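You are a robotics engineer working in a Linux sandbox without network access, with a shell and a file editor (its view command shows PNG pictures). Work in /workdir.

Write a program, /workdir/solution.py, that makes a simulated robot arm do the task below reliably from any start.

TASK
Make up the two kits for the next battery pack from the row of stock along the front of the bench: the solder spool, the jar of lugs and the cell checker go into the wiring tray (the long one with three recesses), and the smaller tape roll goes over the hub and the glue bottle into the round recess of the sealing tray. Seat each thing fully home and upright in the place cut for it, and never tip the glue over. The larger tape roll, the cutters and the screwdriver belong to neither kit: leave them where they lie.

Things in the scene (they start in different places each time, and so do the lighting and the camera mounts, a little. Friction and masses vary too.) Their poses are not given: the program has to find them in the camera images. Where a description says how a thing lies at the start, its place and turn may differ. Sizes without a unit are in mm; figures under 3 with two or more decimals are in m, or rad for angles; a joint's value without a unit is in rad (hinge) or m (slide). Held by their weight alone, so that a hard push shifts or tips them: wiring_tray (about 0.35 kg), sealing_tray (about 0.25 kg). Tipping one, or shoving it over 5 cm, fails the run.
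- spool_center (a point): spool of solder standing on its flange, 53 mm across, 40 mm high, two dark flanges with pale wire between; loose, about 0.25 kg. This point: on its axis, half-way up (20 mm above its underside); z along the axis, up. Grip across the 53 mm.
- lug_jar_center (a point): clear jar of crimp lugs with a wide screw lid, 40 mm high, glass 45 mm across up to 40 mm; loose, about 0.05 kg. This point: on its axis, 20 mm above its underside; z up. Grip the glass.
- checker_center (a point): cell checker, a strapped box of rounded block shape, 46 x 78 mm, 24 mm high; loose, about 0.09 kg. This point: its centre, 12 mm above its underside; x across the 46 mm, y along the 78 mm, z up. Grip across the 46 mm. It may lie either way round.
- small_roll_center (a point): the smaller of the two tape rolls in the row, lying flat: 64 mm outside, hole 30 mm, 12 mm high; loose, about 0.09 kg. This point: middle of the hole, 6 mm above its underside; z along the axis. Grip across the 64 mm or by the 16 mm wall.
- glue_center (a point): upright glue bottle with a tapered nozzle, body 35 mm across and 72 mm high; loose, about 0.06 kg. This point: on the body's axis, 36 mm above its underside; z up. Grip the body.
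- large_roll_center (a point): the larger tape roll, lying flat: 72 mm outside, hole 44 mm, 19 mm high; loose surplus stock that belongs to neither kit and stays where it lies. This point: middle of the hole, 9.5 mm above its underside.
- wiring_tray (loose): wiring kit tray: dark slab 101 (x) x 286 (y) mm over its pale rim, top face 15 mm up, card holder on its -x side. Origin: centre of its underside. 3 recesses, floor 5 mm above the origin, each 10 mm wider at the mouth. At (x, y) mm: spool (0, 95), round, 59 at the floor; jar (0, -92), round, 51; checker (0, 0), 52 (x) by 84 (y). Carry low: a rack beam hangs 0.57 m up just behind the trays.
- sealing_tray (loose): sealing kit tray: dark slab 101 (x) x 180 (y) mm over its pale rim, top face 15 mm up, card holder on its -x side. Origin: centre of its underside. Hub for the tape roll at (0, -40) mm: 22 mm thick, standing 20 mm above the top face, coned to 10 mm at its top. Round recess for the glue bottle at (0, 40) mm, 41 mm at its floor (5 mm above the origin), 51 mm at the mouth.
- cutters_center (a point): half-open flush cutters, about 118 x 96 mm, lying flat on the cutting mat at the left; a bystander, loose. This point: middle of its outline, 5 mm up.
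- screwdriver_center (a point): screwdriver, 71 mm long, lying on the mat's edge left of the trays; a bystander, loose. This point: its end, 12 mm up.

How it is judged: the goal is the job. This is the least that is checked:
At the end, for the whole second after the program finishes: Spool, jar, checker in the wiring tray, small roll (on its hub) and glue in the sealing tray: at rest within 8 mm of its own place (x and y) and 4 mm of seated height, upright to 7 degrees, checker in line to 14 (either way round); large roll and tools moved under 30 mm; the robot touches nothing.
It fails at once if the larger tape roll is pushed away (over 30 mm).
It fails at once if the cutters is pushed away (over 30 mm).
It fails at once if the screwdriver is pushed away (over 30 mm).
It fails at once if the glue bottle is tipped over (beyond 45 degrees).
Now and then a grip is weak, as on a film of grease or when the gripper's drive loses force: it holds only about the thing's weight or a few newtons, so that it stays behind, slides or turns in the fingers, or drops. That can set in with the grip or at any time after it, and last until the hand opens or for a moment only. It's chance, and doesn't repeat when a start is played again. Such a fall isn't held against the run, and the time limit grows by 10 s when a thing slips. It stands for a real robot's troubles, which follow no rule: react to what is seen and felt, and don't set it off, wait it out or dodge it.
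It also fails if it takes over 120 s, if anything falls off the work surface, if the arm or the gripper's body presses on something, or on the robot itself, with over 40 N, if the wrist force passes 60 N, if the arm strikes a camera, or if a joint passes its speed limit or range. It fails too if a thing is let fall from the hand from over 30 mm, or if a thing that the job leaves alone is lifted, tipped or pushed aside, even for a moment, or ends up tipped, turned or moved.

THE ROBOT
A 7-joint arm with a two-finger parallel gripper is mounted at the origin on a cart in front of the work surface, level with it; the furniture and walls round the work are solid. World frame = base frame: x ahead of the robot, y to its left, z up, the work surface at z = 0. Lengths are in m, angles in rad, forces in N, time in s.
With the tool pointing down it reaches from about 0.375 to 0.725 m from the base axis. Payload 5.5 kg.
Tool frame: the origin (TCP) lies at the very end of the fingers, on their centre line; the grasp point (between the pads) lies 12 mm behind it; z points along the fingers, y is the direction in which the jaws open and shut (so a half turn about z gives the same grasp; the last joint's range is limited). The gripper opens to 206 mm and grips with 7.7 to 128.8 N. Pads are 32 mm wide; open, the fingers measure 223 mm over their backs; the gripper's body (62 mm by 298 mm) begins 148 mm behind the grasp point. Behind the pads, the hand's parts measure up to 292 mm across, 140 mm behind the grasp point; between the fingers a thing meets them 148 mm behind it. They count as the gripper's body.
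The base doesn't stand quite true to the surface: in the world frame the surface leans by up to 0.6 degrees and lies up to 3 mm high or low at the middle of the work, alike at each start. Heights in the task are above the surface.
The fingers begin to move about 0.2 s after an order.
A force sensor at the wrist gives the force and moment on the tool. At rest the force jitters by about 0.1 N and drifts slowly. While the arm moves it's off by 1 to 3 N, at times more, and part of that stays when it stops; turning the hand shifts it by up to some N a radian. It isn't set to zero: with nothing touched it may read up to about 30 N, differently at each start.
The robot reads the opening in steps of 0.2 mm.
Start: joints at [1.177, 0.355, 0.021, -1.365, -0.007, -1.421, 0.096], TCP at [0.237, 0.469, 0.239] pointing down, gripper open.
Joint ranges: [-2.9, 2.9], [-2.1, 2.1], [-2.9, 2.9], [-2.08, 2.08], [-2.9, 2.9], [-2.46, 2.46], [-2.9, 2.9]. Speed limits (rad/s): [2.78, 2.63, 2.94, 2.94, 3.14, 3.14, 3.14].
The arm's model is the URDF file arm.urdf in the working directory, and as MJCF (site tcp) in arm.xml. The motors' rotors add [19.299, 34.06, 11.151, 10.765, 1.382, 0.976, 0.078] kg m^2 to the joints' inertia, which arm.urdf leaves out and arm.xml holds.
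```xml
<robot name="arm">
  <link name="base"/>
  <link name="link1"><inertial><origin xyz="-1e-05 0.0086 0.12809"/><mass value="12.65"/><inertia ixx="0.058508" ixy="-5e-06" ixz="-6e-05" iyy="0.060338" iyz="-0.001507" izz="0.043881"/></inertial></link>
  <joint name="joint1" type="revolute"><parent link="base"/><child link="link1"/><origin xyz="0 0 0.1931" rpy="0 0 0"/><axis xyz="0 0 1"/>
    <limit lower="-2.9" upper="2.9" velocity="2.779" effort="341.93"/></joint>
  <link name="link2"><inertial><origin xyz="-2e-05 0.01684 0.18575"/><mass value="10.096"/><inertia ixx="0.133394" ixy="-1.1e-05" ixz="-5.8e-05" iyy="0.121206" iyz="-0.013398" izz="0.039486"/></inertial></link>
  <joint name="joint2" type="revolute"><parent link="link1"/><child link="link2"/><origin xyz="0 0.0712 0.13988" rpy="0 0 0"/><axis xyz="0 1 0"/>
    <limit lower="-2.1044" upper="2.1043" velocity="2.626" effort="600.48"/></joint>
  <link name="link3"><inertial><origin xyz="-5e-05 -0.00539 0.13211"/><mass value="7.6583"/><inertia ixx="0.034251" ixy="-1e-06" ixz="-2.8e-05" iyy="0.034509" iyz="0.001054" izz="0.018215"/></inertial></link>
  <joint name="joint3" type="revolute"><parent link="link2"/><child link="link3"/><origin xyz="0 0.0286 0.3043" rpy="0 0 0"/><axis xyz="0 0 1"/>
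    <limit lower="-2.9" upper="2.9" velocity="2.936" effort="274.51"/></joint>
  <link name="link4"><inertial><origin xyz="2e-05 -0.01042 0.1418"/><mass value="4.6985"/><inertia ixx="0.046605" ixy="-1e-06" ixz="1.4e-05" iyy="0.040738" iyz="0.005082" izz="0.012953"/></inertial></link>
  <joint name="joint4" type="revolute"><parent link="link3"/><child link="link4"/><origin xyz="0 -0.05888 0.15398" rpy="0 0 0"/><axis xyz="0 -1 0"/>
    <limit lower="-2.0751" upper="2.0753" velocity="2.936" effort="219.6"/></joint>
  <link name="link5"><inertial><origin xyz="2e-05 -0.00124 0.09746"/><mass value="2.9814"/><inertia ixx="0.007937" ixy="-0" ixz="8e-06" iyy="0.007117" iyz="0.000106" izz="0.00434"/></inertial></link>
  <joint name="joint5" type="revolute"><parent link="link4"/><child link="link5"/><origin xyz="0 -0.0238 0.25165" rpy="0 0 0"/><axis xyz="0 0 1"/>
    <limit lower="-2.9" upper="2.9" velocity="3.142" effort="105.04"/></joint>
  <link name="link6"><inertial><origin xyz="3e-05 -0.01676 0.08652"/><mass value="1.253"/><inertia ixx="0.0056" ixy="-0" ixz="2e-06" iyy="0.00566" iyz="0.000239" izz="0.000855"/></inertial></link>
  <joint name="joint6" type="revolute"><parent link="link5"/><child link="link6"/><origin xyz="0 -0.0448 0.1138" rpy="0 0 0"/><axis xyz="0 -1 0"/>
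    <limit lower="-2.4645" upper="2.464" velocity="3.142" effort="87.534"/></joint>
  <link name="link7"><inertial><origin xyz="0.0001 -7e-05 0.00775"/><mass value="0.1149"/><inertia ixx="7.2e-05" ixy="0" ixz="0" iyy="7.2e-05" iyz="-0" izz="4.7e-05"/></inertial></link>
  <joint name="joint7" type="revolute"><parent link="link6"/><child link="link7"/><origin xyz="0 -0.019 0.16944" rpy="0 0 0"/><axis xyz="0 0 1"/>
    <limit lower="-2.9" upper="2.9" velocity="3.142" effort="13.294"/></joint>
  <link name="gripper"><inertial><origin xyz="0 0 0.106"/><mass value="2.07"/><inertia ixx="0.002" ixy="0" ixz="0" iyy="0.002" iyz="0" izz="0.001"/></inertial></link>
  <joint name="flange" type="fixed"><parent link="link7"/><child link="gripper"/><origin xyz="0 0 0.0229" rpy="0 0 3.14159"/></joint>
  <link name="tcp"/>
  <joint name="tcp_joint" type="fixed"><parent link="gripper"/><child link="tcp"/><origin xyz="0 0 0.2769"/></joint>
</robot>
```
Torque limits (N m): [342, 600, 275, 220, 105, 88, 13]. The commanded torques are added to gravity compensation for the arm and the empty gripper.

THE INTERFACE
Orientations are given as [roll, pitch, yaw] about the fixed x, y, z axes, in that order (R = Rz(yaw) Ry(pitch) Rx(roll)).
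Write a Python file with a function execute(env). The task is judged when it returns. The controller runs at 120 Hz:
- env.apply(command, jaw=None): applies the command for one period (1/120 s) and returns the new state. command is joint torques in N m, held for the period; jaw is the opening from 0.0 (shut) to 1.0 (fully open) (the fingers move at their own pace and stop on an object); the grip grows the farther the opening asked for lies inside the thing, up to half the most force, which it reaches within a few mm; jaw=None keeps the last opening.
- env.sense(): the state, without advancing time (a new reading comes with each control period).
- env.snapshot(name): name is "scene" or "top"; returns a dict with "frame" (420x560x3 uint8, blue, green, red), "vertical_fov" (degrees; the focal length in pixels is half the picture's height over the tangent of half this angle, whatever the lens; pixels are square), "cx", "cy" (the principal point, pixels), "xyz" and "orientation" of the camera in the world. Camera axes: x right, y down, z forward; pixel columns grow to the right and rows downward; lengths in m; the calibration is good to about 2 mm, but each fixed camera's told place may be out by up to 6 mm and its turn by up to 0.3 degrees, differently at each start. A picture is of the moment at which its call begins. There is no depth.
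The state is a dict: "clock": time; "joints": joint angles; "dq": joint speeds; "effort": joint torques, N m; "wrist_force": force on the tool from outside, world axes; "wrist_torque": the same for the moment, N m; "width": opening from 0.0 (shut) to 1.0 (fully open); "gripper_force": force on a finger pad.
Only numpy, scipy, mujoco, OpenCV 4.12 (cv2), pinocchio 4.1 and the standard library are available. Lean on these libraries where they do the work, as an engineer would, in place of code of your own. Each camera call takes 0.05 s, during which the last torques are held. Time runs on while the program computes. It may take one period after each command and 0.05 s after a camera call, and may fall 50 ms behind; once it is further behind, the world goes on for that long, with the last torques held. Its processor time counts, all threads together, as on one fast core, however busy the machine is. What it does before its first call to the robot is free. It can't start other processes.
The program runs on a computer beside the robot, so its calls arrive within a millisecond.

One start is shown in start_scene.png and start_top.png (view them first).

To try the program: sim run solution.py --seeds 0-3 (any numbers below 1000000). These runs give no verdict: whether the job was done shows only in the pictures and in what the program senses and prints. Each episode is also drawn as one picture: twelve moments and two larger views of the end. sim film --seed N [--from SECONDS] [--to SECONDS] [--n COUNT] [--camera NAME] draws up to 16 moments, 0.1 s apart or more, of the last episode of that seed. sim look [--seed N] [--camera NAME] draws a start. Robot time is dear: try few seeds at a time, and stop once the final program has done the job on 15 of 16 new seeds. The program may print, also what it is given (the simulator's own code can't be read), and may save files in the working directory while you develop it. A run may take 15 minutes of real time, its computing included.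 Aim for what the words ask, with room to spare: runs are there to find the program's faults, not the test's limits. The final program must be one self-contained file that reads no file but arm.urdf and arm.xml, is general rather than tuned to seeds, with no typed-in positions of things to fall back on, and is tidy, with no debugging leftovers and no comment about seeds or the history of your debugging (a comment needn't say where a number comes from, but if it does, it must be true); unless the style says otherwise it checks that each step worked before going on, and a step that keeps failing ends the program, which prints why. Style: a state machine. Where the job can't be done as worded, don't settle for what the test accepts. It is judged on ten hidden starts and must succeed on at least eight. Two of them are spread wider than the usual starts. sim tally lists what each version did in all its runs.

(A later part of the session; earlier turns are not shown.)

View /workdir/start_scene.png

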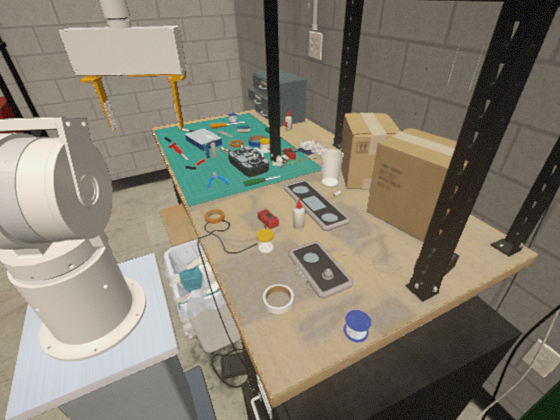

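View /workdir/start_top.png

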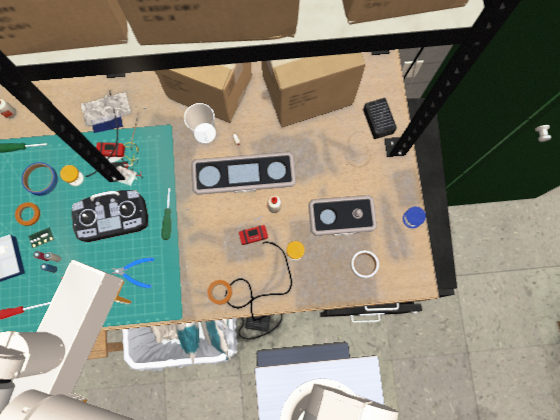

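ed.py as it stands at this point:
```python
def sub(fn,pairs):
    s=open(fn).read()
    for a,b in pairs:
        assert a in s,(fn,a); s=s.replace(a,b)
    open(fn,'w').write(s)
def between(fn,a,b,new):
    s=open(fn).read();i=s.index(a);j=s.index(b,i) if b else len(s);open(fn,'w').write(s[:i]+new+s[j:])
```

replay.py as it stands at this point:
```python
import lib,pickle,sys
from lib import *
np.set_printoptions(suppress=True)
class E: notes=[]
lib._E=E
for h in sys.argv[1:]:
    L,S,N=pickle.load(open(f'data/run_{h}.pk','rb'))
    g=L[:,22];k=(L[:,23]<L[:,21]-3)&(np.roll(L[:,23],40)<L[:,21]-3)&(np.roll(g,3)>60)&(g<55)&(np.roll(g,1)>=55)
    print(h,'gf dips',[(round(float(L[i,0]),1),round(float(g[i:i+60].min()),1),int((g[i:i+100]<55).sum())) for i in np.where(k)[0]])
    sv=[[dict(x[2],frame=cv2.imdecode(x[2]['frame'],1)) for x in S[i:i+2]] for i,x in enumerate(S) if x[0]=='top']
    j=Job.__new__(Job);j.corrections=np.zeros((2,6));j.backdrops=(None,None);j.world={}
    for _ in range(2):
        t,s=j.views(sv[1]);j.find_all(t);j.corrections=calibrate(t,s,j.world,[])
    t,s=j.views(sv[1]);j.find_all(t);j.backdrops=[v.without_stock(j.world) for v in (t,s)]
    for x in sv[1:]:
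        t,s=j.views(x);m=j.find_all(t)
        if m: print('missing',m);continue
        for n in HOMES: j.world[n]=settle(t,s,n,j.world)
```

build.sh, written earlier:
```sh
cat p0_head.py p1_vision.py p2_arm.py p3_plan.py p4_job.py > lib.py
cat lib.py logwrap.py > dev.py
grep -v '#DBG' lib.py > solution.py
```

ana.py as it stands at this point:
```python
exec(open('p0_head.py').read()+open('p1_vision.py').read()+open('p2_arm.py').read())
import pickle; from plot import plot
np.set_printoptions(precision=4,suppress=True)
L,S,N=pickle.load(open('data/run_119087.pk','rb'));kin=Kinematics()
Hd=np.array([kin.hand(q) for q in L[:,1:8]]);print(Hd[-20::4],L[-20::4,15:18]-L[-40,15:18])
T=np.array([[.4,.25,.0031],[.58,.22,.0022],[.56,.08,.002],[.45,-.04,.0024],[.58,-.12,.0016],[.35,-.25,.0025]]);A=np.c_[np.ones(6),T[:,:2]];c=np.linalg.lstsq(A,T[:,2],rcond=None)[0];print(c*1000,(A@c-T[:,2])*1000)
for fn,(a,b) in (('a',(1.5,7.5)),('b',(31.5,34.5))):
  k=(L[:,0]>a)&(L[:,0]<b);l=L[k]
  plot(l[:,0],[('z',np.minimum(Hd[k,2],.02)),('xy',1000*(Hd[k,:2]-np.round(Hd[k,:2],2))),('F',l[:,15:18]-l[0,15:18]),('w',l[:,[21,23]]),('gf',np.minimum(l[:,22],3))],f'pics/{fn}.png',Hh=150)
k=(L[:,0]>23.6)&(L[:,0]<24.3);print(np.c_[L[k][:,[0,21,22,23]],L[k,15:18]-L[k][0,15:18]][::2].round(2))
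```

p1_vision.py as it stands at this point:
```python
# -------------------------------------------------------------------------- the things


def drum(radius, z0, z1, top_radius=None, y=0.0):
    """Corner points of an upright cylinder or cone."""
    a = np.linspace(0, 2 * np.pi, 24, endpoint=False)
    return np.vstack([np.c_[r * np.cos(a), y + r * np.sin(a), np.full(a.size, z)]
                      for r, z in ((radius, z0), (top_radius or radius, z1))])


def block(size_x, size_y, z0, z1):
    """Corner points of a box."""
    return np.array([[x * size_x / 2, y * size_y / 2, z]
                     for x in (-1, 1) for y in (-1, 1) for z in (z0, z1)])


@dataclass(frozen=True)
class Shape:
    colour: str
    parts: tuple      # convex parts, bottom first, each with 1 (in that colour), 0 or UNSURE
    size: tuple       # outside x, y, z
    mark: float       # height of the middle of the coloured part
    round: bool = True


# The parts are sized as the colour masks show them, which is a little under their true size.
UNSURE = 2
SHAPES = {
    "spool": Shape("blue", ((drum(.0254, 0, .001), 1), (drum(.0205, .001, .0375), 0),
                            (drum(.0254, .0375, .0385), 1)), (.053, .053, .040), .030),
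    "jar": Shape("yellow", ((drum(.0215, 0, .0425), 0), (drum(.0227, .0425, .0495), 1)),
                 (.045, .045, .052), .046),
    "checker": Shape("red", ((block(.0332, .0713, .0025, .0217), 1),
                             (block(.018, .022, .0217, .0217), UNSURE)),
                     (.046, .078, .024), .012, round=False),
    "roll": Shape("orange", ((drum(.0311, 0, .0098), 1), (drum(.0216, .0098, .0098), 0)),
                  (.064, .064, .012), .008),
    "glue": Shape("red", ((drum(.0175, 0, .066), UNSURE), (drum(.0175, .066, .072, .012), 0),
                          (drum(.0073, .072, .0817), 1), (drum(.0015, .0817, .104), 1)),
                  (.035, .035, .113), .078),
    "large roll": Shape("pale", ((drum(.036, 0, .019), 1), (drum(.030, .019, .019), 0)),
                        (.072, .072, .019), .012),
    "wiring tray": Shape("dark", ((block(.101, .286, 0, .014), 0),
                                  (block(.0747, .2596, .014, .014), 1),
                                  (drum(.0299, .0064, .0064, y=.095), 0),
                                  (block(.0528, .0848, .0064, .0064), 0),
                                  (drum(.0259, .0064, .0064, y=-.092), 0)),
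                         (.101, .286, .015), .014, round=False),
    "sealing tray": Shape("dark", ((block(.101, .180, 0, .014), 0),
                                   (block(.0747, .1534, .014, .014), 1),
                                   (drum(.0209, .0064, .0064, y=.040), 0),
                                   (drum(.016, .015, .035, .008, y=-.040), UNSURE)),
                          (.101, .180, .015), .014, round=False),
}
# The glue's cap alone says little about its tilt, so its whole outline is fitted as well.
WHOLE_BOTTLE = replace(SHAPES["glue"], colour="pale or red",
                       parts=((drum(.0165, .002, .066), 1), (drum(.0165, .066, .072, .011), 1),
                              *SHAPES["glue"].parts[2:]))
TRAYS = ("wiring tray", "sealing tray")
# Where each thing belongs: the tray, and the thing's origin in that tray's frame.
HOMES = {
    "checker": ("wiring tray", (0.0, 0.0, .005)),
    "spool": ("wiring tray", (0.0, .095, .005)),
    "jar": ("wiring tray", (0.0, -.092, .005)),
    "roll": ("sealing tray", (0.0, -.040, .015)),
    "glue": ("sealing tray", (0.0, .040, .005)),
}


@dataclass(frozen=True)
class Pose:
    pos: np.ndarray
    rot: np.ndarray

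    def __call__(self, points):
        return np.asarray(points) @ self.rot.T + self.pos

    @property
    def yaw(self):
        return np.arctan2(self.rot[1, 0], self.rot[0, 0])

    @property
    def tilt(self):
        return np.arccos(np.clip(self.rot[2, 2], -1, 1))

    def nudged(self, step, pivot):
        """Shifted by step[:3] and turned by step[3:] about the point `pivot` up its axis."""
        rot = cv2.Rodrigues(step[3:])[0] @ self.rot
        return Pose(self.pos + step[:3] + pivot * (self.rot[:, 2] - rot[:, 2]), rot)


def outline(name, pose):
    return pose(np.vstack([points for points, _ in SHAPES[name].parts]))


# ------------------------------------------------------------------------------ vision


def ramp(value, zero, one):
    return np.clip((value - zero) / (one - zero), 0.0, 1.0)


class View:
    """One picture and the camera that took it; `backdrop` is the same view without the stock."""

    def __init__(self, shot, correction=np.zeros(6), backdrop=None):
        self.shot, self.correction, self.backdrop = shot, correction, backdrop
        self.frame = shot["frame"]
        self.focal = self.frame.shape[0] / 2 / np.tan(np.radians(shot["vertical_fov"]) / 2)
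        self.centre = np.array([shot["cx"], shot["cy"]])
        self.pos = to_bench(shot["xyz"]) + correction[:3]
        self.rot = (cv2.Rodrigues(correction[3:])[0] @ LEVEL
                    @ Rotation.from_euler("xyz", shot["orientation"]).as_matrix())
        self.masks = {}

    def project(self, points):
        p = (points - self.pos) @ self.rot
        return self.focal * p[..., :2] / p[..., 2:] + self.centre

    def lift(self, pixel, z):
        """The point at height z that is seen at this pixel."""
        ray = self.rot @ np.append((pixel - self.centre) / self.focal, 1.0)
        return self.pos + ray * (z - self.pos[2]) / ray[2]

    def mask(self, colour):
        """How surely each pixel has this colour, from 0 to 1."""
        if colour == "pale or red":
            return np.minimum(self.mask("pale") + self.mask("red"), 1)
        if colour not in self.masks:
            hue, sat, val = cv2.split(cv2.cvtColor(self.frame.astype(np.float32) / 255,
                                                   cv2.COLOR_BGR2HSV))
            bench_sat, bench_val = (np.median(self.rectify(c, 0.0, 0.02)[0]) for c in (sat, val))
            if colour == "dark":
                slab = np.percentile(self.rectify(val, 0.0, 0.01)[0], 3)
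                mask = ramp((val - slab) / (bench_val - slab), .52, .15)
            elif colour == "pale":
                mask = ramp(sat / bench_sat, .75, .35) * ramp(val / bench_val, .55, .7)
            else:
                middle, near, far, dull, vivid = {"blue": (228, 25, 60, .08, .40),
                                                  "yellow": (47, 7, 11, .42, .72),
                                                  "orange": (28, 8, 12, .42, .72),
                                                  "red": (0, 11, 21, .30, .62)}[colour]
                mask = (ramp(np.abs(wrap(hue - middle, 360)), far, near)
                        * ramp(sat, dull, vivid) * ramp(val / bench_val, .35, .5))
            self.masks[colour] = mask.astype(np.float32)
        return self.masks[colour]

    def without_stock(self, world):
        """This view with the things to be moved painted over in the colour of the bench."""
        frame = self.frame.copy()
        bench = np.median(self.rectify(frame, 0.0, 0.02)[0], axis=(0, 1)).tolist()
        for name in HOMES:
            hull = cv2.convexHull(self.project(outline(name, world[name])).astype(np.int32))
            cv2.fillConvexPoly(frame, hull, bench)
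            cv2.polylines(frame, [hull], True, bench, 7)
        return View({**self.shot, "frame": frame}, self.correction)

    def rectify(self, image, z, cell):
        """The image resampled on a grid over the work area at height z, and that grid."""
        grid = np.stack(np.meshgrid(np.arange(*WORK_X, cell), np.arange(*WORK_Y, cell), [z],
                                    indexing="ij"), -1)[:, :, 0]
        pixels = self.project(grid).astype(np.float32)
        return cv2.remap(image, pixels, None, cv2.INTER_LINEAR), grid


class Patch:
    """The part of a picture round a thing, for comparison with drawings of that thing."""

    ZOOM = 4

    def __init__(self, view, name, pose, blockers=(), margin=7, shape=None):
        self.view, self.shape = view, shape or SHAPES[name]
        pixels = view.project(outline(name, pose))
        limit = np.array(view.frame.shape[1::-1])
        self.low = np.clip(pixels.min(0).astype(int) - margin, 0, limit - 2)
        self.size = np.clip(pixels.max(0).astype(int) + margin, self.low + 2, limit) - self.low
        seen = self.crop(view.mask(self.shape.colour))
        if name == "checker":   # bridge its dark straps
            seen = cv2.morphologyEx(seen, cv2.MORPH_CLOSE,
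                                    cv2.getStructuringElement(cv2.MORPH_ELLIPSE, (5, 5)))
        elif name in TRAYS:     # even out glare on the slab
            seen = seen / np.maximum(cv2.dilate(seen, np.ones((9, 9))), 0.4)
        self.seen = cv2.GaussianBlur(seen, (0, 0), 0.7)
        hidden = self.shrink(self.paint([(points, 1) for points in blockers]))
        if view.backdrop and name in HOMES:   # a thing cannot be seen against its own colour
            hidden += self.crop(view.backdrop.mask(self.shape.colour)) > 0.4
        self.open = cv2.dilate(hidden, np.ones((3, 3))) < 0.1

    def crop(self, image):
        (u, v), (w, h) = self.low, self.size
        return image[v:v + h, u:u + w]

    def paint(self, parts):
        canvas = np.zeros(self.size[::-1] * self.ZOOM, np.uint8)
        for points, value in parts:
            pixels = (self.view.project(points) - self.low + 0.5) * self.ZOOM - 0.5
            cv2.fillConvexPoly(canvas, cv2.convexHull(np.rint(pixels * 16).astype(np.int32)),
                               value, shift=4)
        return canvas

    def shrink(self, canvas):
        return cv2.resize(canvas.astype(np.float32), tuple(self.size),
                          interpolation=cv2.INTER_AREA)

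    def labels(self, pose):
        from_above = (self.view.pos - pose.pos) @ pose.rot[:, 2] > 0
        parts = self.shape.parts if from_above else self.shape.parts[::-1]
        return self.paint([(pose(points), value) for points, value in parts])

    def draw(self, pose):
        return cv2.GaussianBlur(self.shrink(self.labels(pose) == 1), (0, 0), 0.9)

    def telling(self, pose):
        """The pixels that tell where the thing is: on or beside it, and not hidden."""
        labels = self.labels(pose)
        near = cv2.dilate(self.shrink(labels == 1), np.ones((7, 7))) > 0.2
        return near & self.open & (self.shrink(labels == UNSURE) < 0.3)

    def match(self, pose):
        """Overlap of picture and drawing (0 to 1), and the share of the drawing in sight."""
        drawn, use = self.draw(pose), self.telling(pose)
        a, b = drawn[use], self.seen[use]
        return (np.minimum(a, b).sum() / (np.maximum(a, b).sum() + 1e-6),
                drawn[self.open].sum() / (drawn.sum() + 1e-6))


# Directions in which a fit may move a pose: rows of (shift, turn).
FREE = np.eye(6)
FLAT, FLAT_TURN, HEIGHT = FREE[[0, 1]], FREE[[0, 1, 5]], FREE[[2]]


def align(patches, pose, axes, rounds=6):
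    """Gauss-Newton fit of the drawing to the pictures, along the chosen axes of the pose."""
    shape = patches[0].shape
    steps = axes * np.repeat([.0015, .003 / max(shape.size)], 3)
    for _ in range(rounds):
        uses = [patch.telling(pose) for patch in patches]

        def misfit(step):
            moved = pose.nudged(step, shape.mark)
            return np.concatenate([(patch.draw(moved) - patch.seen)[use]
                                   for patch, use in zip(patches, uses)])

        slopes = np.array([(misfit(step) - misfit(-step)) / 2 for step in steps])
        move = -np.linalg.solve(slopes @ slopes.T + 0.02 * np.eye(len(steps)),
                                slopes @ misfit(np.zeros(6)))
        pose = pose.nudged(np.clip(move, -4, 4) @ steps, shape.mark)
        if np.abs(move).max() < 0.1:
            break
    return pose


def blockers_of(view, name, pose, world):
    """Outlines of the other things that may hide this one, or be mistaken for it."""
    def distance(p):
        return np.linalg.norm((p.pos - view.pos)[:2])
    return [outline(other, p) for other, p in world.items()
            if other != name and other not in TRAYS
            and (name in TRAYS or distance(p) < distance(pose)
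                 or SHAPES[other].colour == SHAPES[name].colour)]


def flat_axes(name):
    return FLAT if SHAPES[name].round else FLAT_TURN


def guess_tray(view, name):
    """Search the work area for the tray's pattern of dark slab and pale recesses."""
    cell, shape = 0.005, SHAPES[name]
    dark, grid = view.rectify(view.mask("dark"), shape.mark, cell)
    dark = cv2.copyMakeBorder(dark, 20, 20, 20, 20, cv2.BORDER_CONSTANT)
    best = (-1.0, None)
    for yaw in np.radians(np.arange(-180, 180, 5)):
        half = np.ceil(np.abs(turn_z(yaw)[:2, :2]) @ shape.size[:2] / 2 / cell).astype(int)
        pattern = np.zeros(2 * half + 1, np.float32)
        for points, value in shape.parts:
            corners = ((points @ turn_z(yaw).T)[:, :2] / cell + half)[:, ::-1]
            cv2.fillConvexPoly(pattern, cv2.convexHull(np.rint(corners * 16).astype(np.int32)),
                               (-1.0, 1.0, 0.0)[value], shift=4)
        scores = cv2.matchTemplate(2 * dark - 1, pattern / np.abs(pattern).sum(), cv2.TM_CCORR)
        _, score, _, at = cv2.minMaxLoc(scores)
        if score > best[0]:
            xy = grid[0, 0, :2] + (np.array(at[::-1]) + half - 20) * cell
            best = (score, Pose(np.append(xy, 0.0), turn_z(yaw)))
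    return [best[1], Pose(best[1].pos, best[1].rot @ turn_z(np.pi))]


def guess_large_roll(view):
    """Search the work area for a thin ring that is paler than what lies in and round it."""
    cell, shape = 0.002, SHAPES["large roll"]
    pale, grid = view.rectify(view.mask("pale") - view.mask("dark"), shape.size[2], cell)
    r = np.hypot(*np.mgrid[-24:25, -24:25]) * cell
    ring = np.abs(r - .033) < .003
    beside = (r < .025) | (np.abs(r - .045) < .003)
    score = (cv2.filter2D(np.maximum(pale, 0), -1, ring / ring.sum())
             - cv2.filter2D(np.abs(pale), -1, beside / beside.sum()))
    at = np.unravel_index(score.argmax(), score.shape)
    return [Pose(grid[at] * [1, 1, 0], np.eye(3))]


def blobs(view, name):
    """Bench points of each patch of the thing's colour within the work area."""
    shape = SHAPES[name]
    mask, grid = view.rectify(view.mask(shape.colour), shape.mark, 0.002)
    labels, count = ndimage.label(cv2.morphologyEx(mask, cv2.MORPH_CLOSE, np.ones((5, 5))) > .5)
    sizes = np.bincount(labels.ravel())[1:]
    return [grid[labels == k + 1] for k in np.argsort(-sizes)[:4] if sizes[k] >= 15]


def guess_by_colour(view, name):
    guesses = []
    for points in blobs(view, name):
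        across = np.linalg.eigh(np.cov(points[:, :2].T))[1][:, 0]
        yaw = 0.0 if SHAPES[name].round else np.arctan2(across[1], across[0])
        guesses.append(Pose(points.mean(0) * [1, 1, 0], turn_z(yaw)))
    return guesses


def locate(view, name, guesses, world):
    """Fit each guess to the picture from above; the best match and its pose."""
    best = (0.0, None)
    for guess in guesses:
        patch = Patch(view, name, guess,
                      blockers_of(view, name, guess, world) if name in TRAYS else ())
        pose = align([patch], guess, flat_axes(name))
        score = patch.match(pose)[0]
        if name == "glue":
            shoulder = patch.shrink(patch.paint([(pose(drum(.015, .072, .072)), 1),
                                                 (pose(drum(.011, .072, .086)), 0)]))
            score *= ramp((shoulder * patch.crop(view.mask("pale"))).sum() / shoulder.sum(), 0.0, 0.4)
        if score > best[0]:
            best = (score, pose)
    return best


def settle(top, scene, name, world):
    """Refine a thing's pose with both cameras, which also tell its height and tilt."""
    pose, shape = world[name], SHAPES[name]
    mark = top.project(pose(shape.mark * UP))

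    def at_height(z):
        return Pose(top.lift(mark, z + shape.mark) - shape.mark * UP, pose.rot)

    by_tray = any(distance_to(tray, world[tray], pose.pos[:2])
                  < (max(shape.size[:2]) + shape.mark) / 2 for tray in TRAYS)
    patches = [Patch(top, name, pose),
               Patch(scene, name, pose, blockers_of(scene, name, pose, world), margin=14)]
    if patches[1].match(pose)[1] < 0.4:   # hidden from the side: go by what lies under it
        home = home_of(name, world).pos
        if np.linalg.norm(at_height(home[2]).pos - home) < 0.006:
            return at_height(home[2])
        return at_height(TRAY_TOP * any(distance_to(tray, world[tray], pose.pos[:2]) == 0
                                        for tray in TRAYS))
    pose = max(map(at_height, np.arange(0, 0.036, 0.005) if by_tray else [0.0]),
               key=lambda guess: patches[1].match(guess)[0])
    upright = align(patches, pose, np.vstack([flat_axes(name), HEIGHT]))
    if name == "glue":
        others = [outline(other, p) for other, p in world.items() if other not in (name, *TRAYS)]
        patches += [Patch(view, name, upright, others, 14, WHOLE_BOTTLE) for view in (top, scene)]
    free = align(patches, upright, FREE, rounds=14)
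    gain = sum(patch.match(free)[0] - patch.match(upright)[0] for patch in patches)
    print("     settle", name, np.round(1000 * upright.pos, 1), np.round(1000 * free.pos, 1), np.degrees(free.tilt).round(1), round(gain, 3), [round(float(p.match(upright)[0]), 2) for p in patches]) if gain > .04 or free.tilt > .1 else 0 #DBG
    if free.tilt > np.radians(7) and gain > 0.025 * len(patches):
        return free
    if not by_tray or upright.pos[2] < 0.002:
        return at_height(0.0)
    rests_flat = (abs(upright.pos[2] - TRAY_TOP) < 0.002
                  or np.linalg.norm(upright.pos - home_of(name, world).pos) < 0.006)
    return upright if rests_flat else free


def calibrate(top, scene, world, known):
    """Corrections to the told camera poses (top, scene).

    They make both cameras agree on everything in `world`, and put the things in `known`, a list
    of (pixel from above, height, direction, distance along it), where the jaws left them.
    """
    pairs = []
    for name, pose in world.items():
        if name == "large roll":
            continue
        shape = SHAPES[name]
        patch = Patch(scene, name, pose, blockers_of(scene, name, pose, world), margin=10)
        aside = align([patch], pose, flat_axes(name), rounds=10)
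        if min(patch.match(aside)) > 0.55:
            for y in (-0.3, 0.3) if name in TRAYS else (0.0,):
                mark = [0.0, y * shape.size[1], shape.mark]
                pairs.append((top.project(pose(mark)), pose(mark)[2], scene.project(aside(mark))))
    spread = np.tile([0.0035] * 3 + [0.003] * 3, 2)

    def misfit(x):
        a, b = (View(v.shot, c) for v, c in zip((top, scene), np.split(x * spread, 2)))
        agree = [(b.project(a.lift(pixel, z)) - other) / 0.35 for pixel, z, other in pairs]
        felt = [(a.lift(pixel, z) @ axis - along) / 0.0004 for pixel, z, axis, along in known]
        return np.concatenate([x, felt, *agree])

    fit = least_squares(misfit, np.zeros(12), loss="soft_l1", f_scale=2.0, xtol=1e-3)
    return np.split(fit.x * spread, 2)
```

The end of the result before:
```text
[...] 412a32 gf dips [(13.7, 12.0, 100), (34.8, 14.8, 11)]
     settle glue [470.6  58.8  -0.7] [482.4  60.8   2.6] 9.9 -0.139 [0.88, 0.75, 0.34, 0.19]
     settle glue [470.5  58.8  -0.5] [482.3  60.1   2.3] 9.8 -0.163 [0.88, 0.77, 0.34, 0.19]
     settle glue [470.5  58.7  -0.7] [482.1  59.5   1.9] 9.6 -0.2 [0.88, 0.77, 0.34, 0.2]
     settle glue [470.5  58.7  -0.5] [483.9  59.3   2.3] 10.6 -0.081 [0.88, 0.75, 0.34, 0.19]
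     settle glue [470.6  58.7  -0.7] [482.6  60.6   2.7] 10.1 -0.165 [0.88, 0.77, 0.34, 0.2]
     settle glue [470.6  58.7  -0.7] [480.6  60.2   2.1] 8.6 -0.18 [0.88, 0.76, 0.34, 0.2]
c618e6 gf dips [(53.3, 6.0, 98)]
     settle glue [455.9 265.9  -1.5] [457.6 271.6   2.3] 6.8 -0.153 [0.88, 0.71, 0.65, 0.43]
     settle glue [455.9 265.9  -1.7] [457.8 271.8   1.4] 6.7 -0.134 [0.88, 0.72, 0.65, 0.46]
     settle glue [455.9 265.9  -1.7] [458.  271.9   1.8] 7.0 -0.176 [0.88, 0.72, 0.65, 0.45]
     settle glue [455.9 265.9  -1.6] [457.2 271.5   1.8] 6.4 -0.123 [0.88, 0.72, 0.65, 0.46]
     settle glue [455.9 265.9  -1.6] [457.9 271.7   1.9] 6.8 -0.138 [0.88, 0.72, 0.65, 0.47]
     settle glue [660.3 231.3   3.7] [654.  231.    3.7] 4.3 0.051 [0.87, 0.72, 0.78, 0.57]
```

```bash
cd /workdir; cat > vm.py <<'E'
from lib import *
import pickle
rows=[]
for h in 'b2ed8b 9af8ba df10ac 79c299 412a32 c618e6'.split():
    L,S,N=pickle.load(open(f'data/run_{h}.pk','rb'))
    sv=[[dict(x[2],frame=cv2.imdecode(x[2]['frame'],1)) for x in S[i:i+2]] for i,x in enumerate(S) if x[0]=='top']
    j=Job.__new__(Job);j.corrections=np.zeros((2,6));j.backdrops=(None,None);j.world={}
    for _ in range(2):
        t,s=j.views(sv[1]);j.find_all(t);j.corrections=calibrate(t,s,j.world,[])
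    t,s=j.views(sv[1]);j.find_all(t);j.backdrops=[v.without_stock(j.world) for v in (t,s)];r=[]
    for x in (sv[1],sv[-1]):
        t,s=j.views(x);j.find_all(t)
        for v in (t,s):
            u,w=v.project(j.world['glue'](.045*UP)).astype(int);c=lambda im:cv2.resize(im[w-27:w+27,u-18:u+18],None,fx=4,fy=4,interpolation=cv2.INTER_NEAREST)
            d=np.abs(v.frame.astype(float)-v.backdrop.frame);g=lambda m:cv2.cvtColor((np.clip(m,0,1)*255).astype(np.uint8),cv2.COLOR_GRAY2BGR)
            r+=[c(v.frame),c(g(v.mask('pale or red'))),c(g(ramp(d.max(2),12,35)))]
    rows.append(np.hstack(r))
cv2.imwrite('pics/a.png',np.vstack(rows))
E
python3 vm.py
```

View /workdir/pics/a.png

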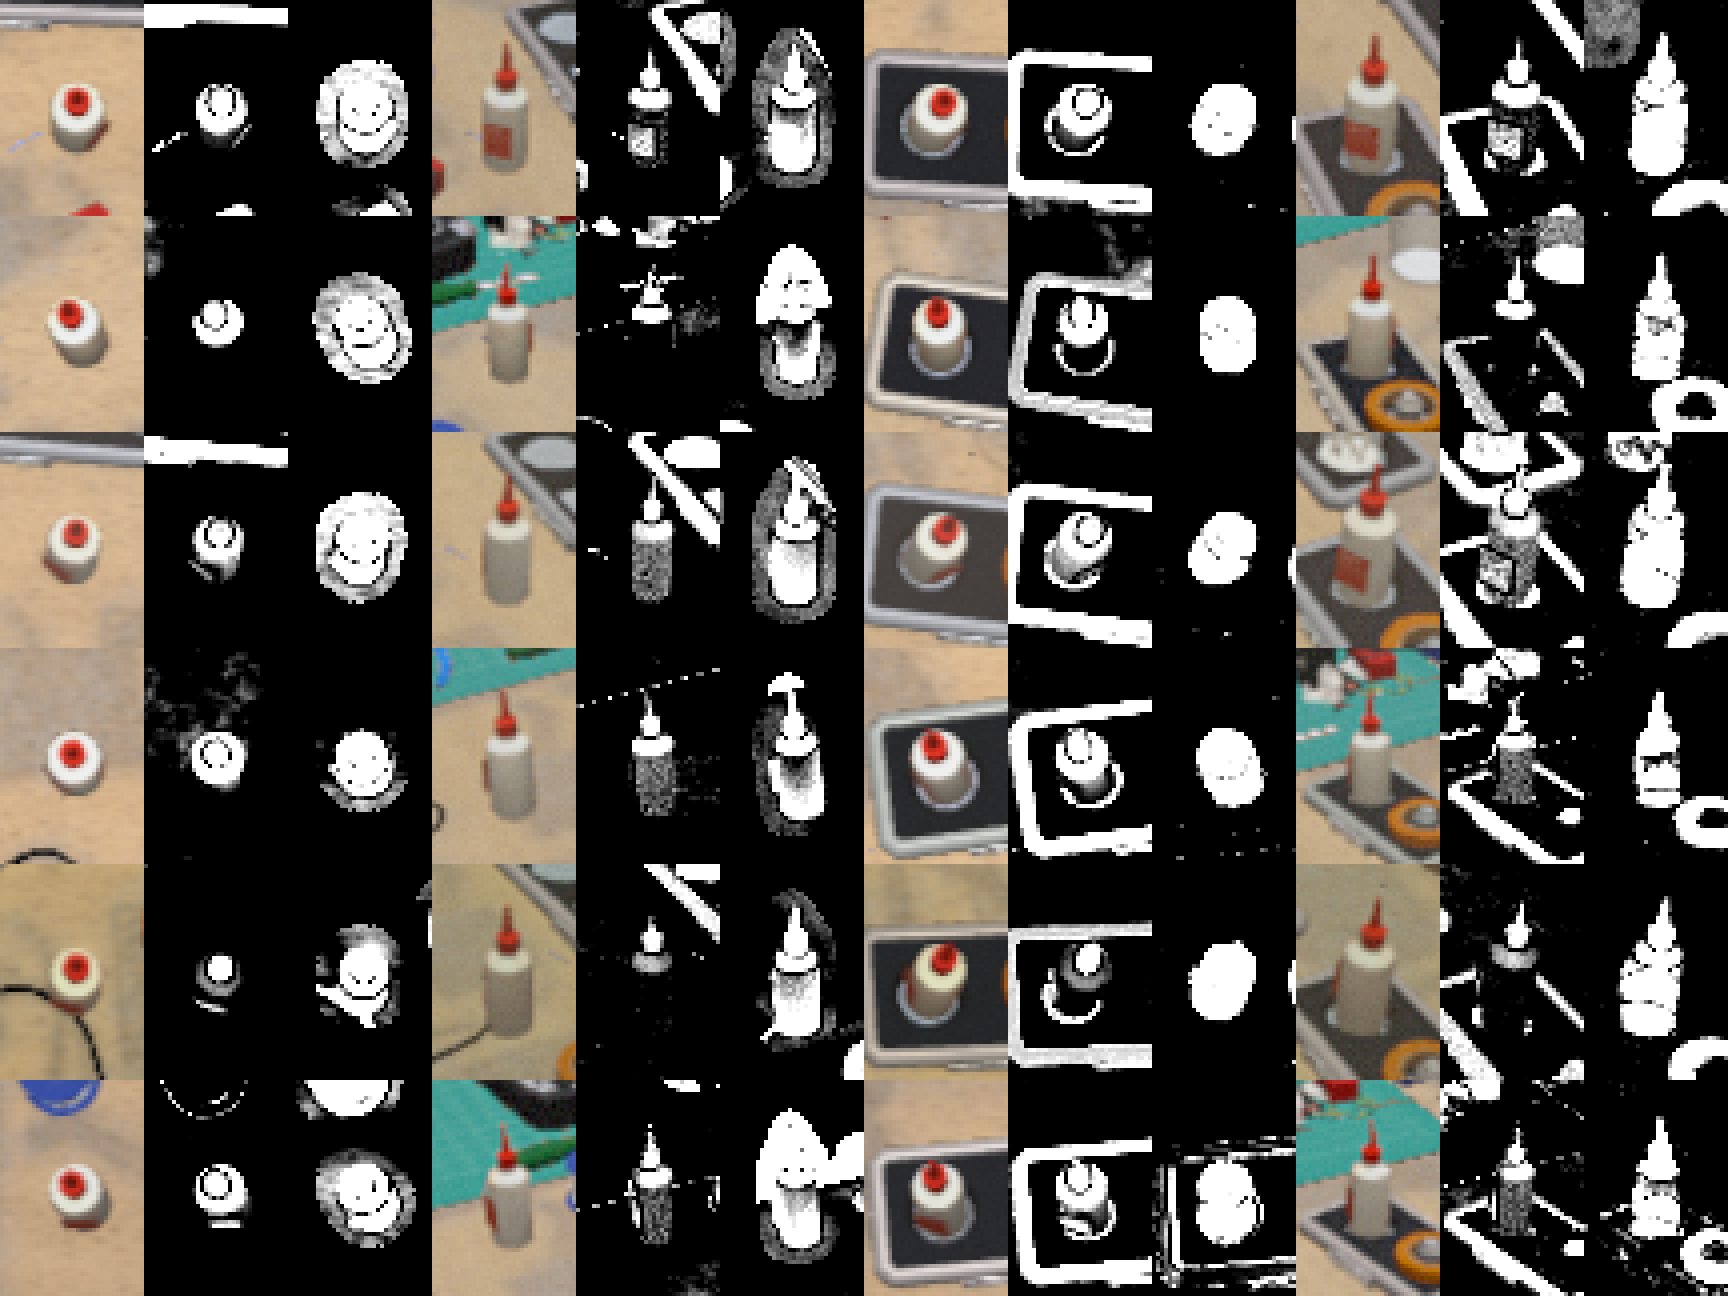

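```bash
cd /workdir; python3 - <<'E'
from ed import *
sub('p1_vision.py',[('colour="pale or red"','colour="changed"'),
("drum(.0165, .002, .066), 1), (drum(.0165, .066, .072, .011), 1),\n                              *SHAPES[\"glue\"].parts[2:]))","drum(.018, 0, .066), 1), (drum(.018, .066, .074, .012), 1),\n                              (drum(.009, .074, .084), 1), (drum(.005, .084, .112, .002), 1)))"),
('''        if colour == "pale or red":
            return np.minimum(self.mask("pale") + self.mask("red"), 1)
        if colour not in self.masks:
''','''        if colour == "changed" and colour not in self.masks:
            change = cv2.absdiff(self.frame, self.backdrop.frame).max(2).astype(np.float32)
            self.masks[colour] = cv2.morphologyEx(ramp(change, 15, 40), cv2.MORPH_CLOSE,
                                                  np.ones((3, 3)))
        if colour not in self.masks:
'''),
('''        return View({**self.shot, "frame": frame}, self.correction)
''','''        backdrop = View({**self.shot, "frame": frame}, self.correction)
        backdrop.masks["changed"] = (frame != self.frame).any(2).astype(np.float32)
        return backdrop
'''),
("score *= ramp((shoulder * patch.crop(view.mask(\"pale\"))).sum() / shoulder.sum(), 0.0, 0.4)","pale = (shoulder * patch.crop(view.mask(\"pale\"))).sum() / shoulder.sum()\n            score *= np.interp(pale, [0.0, 0.3], [0.65, 1.0])"),
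("""    if name == "glue":
        others""","""    if name == "glue":
        if not by_tray:
            return at_height(0.0)
        others"""),
("if gain > .04 or free.tilt > .1 else","if gain > .04 or free.tilt > .1 or name == 'glue' else")])
E
sh build.sh;python3 replay.py b2ed8b 9af8ba df10ac 79c299 412a32 c618e6 4ccc5d
(cat dev.py; echo "INJ={'spool':.088,'jar':.045,'roll':.062,'glue':.036}"; cat inject.py) > inj.py; sim run inj.py --seeds 2,11 > o2.txt;  grep -v -E "corr|drawn" o2.txt
```

```text
b2ed8b gf dips [(14.2, 21.1, 100)]
     settle glue [516.8 -56.9   4.5] [516.8 -56.4   2.5] 0.6 -0.076 [0.88, 0.81, 0.9, 0.89]
9af8ba gf dips []
     settle glue [657.7 117.3   4.6] [658.1 117.3   2.4] 0.8 -0.113 [0.84, 0.81, 0.9, 0.84]
df10ac gf dips []
     settle checker [671.4 102.2   6.5] [672.6 102.4   6.7] 5.8 0.016 [0.89, 0.9]
     settle glue [578.6 -18.9   0.3] [578.6 -17.8  -0.9] 1.0 -0.041 [0.89, 0.84, 0.88, 0.89]
     settle glue [ 596.1 -111.9    5.1] [ 596.1 -111.3    3.9] 0.7 -0.097 [0.89, 0.85, 0.9, 0.89]
79c299 gf dips []
     settle glue [629.5 250.8   4.1] [628.3 250.9   4.6] 0.5 0.003 [0.86, 0.72, 0.91, 0.85]
412a32 gf dips [(13.7, 12.0, 100), (34.8, 14.8, 11)]
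     settle glue [ 635.  -106.5    5.3] [ 635.4 -105.2    3.4] 1.2 -0.096 [0.83, 0.83, 0.89, 0.84]
c618e6 gf dips [(53.3, 6.0, 98)]
     settle glue [660.3 231.3   3.7] [656.3 232.4   5.9] 2.6 0.026 [0.87, 0.72, 0.81, 0.77]
4ccc5d gf dips []
     settle checker [646.4 -20.2  10.7] [647.  -19.   11.6] 8.0 0.04 [0.9, 0.85]
     settle checker [646.3 -24.6  10.6] [646.5 -23.2  11. ] 7.1 0.035 [0.9, 0.86]
     settle spool [594.2  55.5   9.1] [606.1  55.2  13.3] 31.7 0.406 [0.84, 0.57]
     settle spool [594.4  55.7   8.5] [605.9  55.6  13.1] 31.1 0.397 [0.84, 0.57]
     settle spool [594.4  55.7   8.8] [605.9  55.3  13.3] 31.2 0.4 [0.84, 0.57]
     settle spool [593.9  55.6   9.1] [605.8  55.3  13.2] 31.2 0.406 [0.84, 0.57]
     settle spool [594.   55.6   9.2] [605.9  55.2  13.2] 31.1 0.403 [0.84, 0.57]
     settle spool [594.2  55.6   9. ] [605.9  55.2  13.2] 31.1 0.399 [0.84, 0.57]
     settle spool [594.3  55.7   8.8] [605.9  55.3  13.2] 31.1 0.399 [0.84, 0.57]
     settle spool [594.1  55.6   9.1] [605.9  55.2  13.3] 31.1 0.399 [0.84, 0.57]
     settle spool [594.   55.5   9.2] [605.9  55.1  13. ] 31.1 0.402 [0.84, 0.57]
seed 2: ran (109.19 s, 3.68 s of it while the program computed)
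  peaks (forces smoothed over 0.04 s; joint_speed as a share of its limit): {'wrist_N': 15.66, 'joint_speed': 0.65}
  printed:
       0.1 s  centring the jar to check the cameras
         trays [([589.0, 160.2], -5.7), ([560.0, -207.4], -10.2)]
      10.3 s  fetching the checker
         plan [0.452 0.131 0.012 1.903 0.   ] [0.589 0.16  0.017 1.472 0.   ] 0.75 0.046
         grip 35.6 64.4
         seat True [0.06 0.07 3.41]
      18.4 s  the checker did not feel fully home
         trays [([589.0, 160.2], -5.7), ([560.0, -207.4], -10.2)]
         checker [ 1.1 -0.2  0.9] [0.3 0. ]
      21.1 s  fetching the spool
         plan [0.401 0.21  0.014 1.047 0.   ] [0.598 0.255 0.019 1.047 0.   ] 0.13 0.053
         grip 52.6 36.7
    INJECT spool 25.475
      25.9 s  the spool has slid 8 mm: carrying it higher
      26.3 s  the spool has slipped
          0.0542 0.1 False [8.49 1.23 0.45 0.86 0.82] [ 0.548  0.27   0.047  1.047 -0.   ] False
         settle spool [543.1 271.7   9.2] [555.8 269.4  13.3] 29.5 0.486 [0.77, 0.54]
         trays [([591.6, 158.2], -7.7), ([560.0, -207.4], -10.2)]
         spool [-63.2  18.7   4.4] [ 0.  29.5]
      28.9 s  fetching the spool
         plan [ 0.547  0.27   0.026  3.035 -0.393] [0.605 0.254 0.021 1.047 0.122] 1.8 0.053
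         grip 52.3 64.4
         seat True [ 0.16 -0.09 -1.97]
         trays [([591.6, 158.1], -7.7), ([560.0, -207.4], -10.2)]
         spool [1.7 2.4 0.3] [0. 0.]
      43.3 s  fetching the jar
         plan [ 0.429 -0.017  0.014  1.047  0.   ] [0.579 0.067 0.019 1.047 0.   ] 0.11 0.045
         grip 44.3 64.4
    INJECT jar 48.2417
      48.6 s  the jar has slid 5 mm: carrying it higher
      49.0 s  the jar has slipped
          0.0462 0.1 False [8.56 0.9  0.6  0.85 0.95] [ 0.567  0.064  0.044  1.047 -0.   ] False
         settle jar [576.8  66.6  10.1] [566.7  67.9  10.8] 13.2 0.091 [0.93, 0.8]
         trays [([589.9, 158.2], -9.2), ([560.0, -207.4], -10.2)]
         jar [ 1.9 -0.7  4.6] [ 0.  13.2]
      52.0 s  fetching the jar
         plan [ 0.574  0.067  0.027 -0.122 -0.021] [0.577 0.071 0.022 1.047 0.209] 2.06 0.045
         grip 44.3 64.2
         seat True [ 0.11 -0.21 -0.52]
         trays [([590.1, 158.3], -8.9), ([560.0, -207.4], -10.2)]
         jar [-0.5 -1.9  0.3] [0. 0.]
      64.4 s  fetching the roll
         plan [ 0.423 -0.187  0.002  1.047  0.   ] [ 0.553 -0.247  0.017  0.349  0.   ] 0.41 0.064
         grip 62.1 64.4
    INJECT roll 69.6667
      70.1 s  the roll has slipped
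          0.064 0.0 False [11.78  0.06  0.18  0.74  0.42] [ 0.52  -0.249  0.047  0.434 -0.   ] False
         trays [([590.1, 158.3], -8.9), ([560.0, -207.3], -10.1)]
         roll [-86.9   7.4 -15. ] [0. 0.]
      73.1 s  fetching the roll
         plan [ 0.466 -0.239  0.002  0.     0.   ] [ 0.553 -0.247  0.017  0.349  0.   ] 0.93 0.064
         grip 62.2 64.4
         seat False [ 0.03  0.15 -3.54]
      82.4 s  the roll did not feel fully home
         trays [([590.1, 158.3], -8.9), ([559.9, -207.1], -10.2)]
         roll [-0.6 -0.5  0.9] [0. 0.]
      85.5 s  fetching the glue
         plan [ 0.374 -0.262  0.014  1.047  0.   ] [ 0.567 -0.168  0.019  1.396  0.   ] 0.76 0.035
         grip 34.1 64.4
    INJECT glue 91.95
      92.3 s  the glue has slipped
          0.0361 0.0 False [12.39  1.56  0.42  0.61  0.89] [ 0.557 -0.159  0.039  1.393 -0.   ] False
         trays [([590.1, 158.3], -8.9), ([559.8, -207.1], -10.2)]
      95.3 s  fetching the glue
         plan [ 0.698 -0.209  0.019 -0.349  0.297] [ 0.574 -0.165  0.024  0.349  0.297] 4.73 0.035
         grip 34.5 55.5
         seat True [ 0.24 -0.12  6.17]
     104.0 s  the glue did not feel fully home
         settle glue [ 5.755e+02 -1.506e+02 -1.000e-01] [ 530.1 -187.6    6.3] 52.0 0.606 [0.62, 0.0, 0.37, 0.34]
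         trays [([590.1, 158.3], -8.9), ([558.8, -210.1], -9.1)]
         glue [ 16.8  16.  -28.6] [ 0. 52.]
     107.0 s  fetching the glue
         plan [ 0.537 -0.175  0.014  1.068 -0.72 ] [ 0.564 -0.167  0.021  1.745  0.122] 13.64 0.035
     107.0 s  stopped: there is no clear way to [ 0.59  -0.079  0.14 ]
    LOG 14b366
seed 11: ran (107.4 s, 4.08 s of it while the program computed)
  peaks (forces smoothed over 0.04 s; joint_speed as a share of its limit): {'wrist_N': 12.02, 'joint_speed': 0.65}
  printed:
       0.1 s  centring the jar to check the cameras
         settle glue [ 5.721e+02 -2.370e+02 -5.000e-01] [ 5.710e+02 -2.375e+02 -5.000e-01] 0.9 0.011 [0.88, 0.88, 0.0, 0.05]
         trays [([594.1, 160.8], -6.4), ([578.0, -91.0], -8.3)]
       9.7 s  fetching the checker
         plan [ 0.449  0.07   0.012 -0.359  0.   ] [ 0.594  0.161  0.017 -1.683  0.   ] 1.55 0.046
         grip 35.6 64.4
         seat True [ 0.07  0.08 -0.38]
         settle glue [ 5.72e+02 -2.37e+02 -5.00e-01] [ 5.697e+02 -2.389e+02 -5.000e-01] 2.2 0.051 [0.88, 0.89, 0.0, 0.05]
         trays [([594.1, 160.8], -6.5), ([578.0, -91.0], -8.3)]
         checker [ 0.6 -0.4  0.6] [0.5 0. ]
      21.3 s  fetching the spool
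         plan [ 0.482 -0.286  0.014  0.698  0.   ] [0.605 0.255 0.019 1.047 0.   ] 0.18 0.053
         grip 52.3 64.4
    INJECT spool 29.5167
      29.9 s  the spool has slid 9 mm: carrying it higher
      30.3 s  the spool has slipped
          0.0544 0.0 False [11.59 -9.28  0.24  0.89  0.45] [ 0.546  0.242  0.05   1.039 -0.   ] False
         settle spool [530.6 248.3   8. ] [539.3 248.    9.4] 19.7 0.291 [0.85, 0.65]
         settle glue [ 572.1 -237.    -0.6] [ 569.7 -238.8   -0.6] 2.2 0.037 [0.88, 0.89, 0.0, 0.05]
         trays [([594.5, 160.9], -6.8), ([578.0, -91.0], -8.3)]
         spool [-76.5  -6.3   2.6] [ 0.  19.7]
      32.5 s  fetching the spool
         plan [ 0.535  0.248  0.023 -0.093  0.344] [0.606 0.255 0.019 1.047 0.   ] 1.28 0.053
         grip 52.3 64.4
         seat True [ 0.06 -0.09 -1.38]
         settle glue [ 572.1 -237.    -0.6] [ 571.5 -237.    -0.7] 0.4 0.007 [0.88, 0.89, 0.0, 0.05]
         trays [([594.6, 161.0], -6.8), ([578.0, -91.0], -8.3)]
         spool [-0.7 -2.1  0.2] [0. 0.]
      46.5 s  fetching the jar
         plan [0.396 0.25  0.014 1.047 0.   ] [0.584 0.07  0.019 1.047 0.   ] 0.13 0.045
         grip 44.9 10.1
      49.3 s  no firm grip on the jar
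         settle glue [ 572.1 -236.9   -0.6] [ 5.712e+02 -2.371e+02 -5.000e-01] 0.6 0.01 [0.88, 0.88, 0.0, 0.05]
         trays [([594.6, 161.0], -6.8), ([578.0, -91.0], -8.3)]
      51.5 s  fetching the jar
         plan [0.396 0.25  0.014 1.047 0.   ] [0.584 0.07  0.019 1.047 0.   ] 0.13 0.045
         grip 44.3 64.4
      55.0 s  the jar has slipped
          0.0449 8.3 False [0.32 0.56 0.95 0.63 0.95] [0.396 0.25  0.031 1.047 0.   ] True
         settle glue [ 5.721e+02 -2.369e+02 -5.000e-01] [ 5.701e+02 -2.381e+02 -4.000e-01] 1.6 0.038 [0.88, 0.88, 0.0, 0.05]
         trays [([594.6, 161.0], -6.8), ([578.0, -91.0], -8.3)]
      58.7 s  fetching the jar
         plan [0.396 0.25  0.014 1.047 0.   ] [0.584 0.07  0.019 1.047 0.   ] 0.13 0.045
         grip 44.3 64.4
    INJECT jar 64.2083
      64.6 s  the jar has slid 15 mm: carrying it higher
      65.2 s  the jar has slipped
          0.0462 0.0 False [15.02  5.26  0.42  0.85  0.95] [ 0.575  0.067  0.054  1.047 -0.   ] False
         settle glue [ 572.2 -237.    -0.6] [ 572.1 -236.9   -0.6] 0.1 0.0 [0.88, 0.88, 0.0, 0.05]
         trays [([594.5, 161.0], -6.9), ([578.0, -91.0], -8.3)]
         jar [ 0.8 -0.2  0.1] [0. 0.]
      67.6 s  fetching the roll
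         plan [ 0.424 -0.044  0.002  1.047  0.   ] [ 0.572 -0.131  0.017  1.047  0.   ] 0.16 0.064
         grip 62.2 64.4
    INJECT roll 72.3667
      72.8 s  the roll has slipped
          0.0642 0.0 False [7.31 1.25 0.51 0.86 0.78] [ 0.548 -0.114  0.047  1.047 -0.   ] False
         settle roll [ 492.  -105.9    6.9] [ 493.6 -106.     7.3] 13.6 0.13 [0.88, 0.78]
         settle glue [ 572.2 -236.9   -0.6] [ 5.711e+02 -2.378e+02 -5.000e-01] 1.0 0.033 [0.88, 0.88, 0.0, 0.05]
         trays [([594.5, 161.0], -6.9), ([578.0, -91.0], -8.3)]
         roll [-80.5  24.7  -8. ] [ 0.  13.6]
      75.5 s  fetching the roll
         plan [ 0.492 -0.106  0.011 -0.115  0.116] [ 0.572 -0.131  0.019  1.047 -0.122] 1.59 0.064
         grip 61.9 64.4
         seat True [-0.01 -0.   -2.41]
         settle glue [ 572.2 -236.9   -0.6] [ 5.698e+02 -2.383e+02 -5.000e-01] 2.0 0.018 [0.88, 0.88, 0.0, 0.07]
         trays [([594.5, 161.0], -6.9), ([578.0, -90.8], -8.4)]
         roll [-0.2 -1.6  0.4] [0. 0.]
      90.5 s  fetching the glue
         plan [ 0.575 -0.236  0.016  0.349  0.122] [ 0.586 -0.049  0.021  0.698  0.122] 0.87 0.035
         grip 34.1 64.4
    INJECT glue 98.2833
      98.7 s  the glue has slid 16 mm: carrying it higher
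      99.2 s  the glue has slipped
          0.0361 0.1 False [15.68  1.7   0.3   0.97  0.85] [ 0.578 -0.049  0.057  0.698  0.122] False
         settle glue [580.6 -48.2   4.8] [581.6 -48.2   3.5] 1.1 -0.076 [0.88, 0.86, 0.83, 0.8]
         trays [([594.5, 161.0], -6.9), ([577.3, -89.8], -7.8)]
         glue [-2.1  1.9 -0.2] [0. 0.]
     105.3 s  both kits are complete
    LOG f5000c
2 run
```

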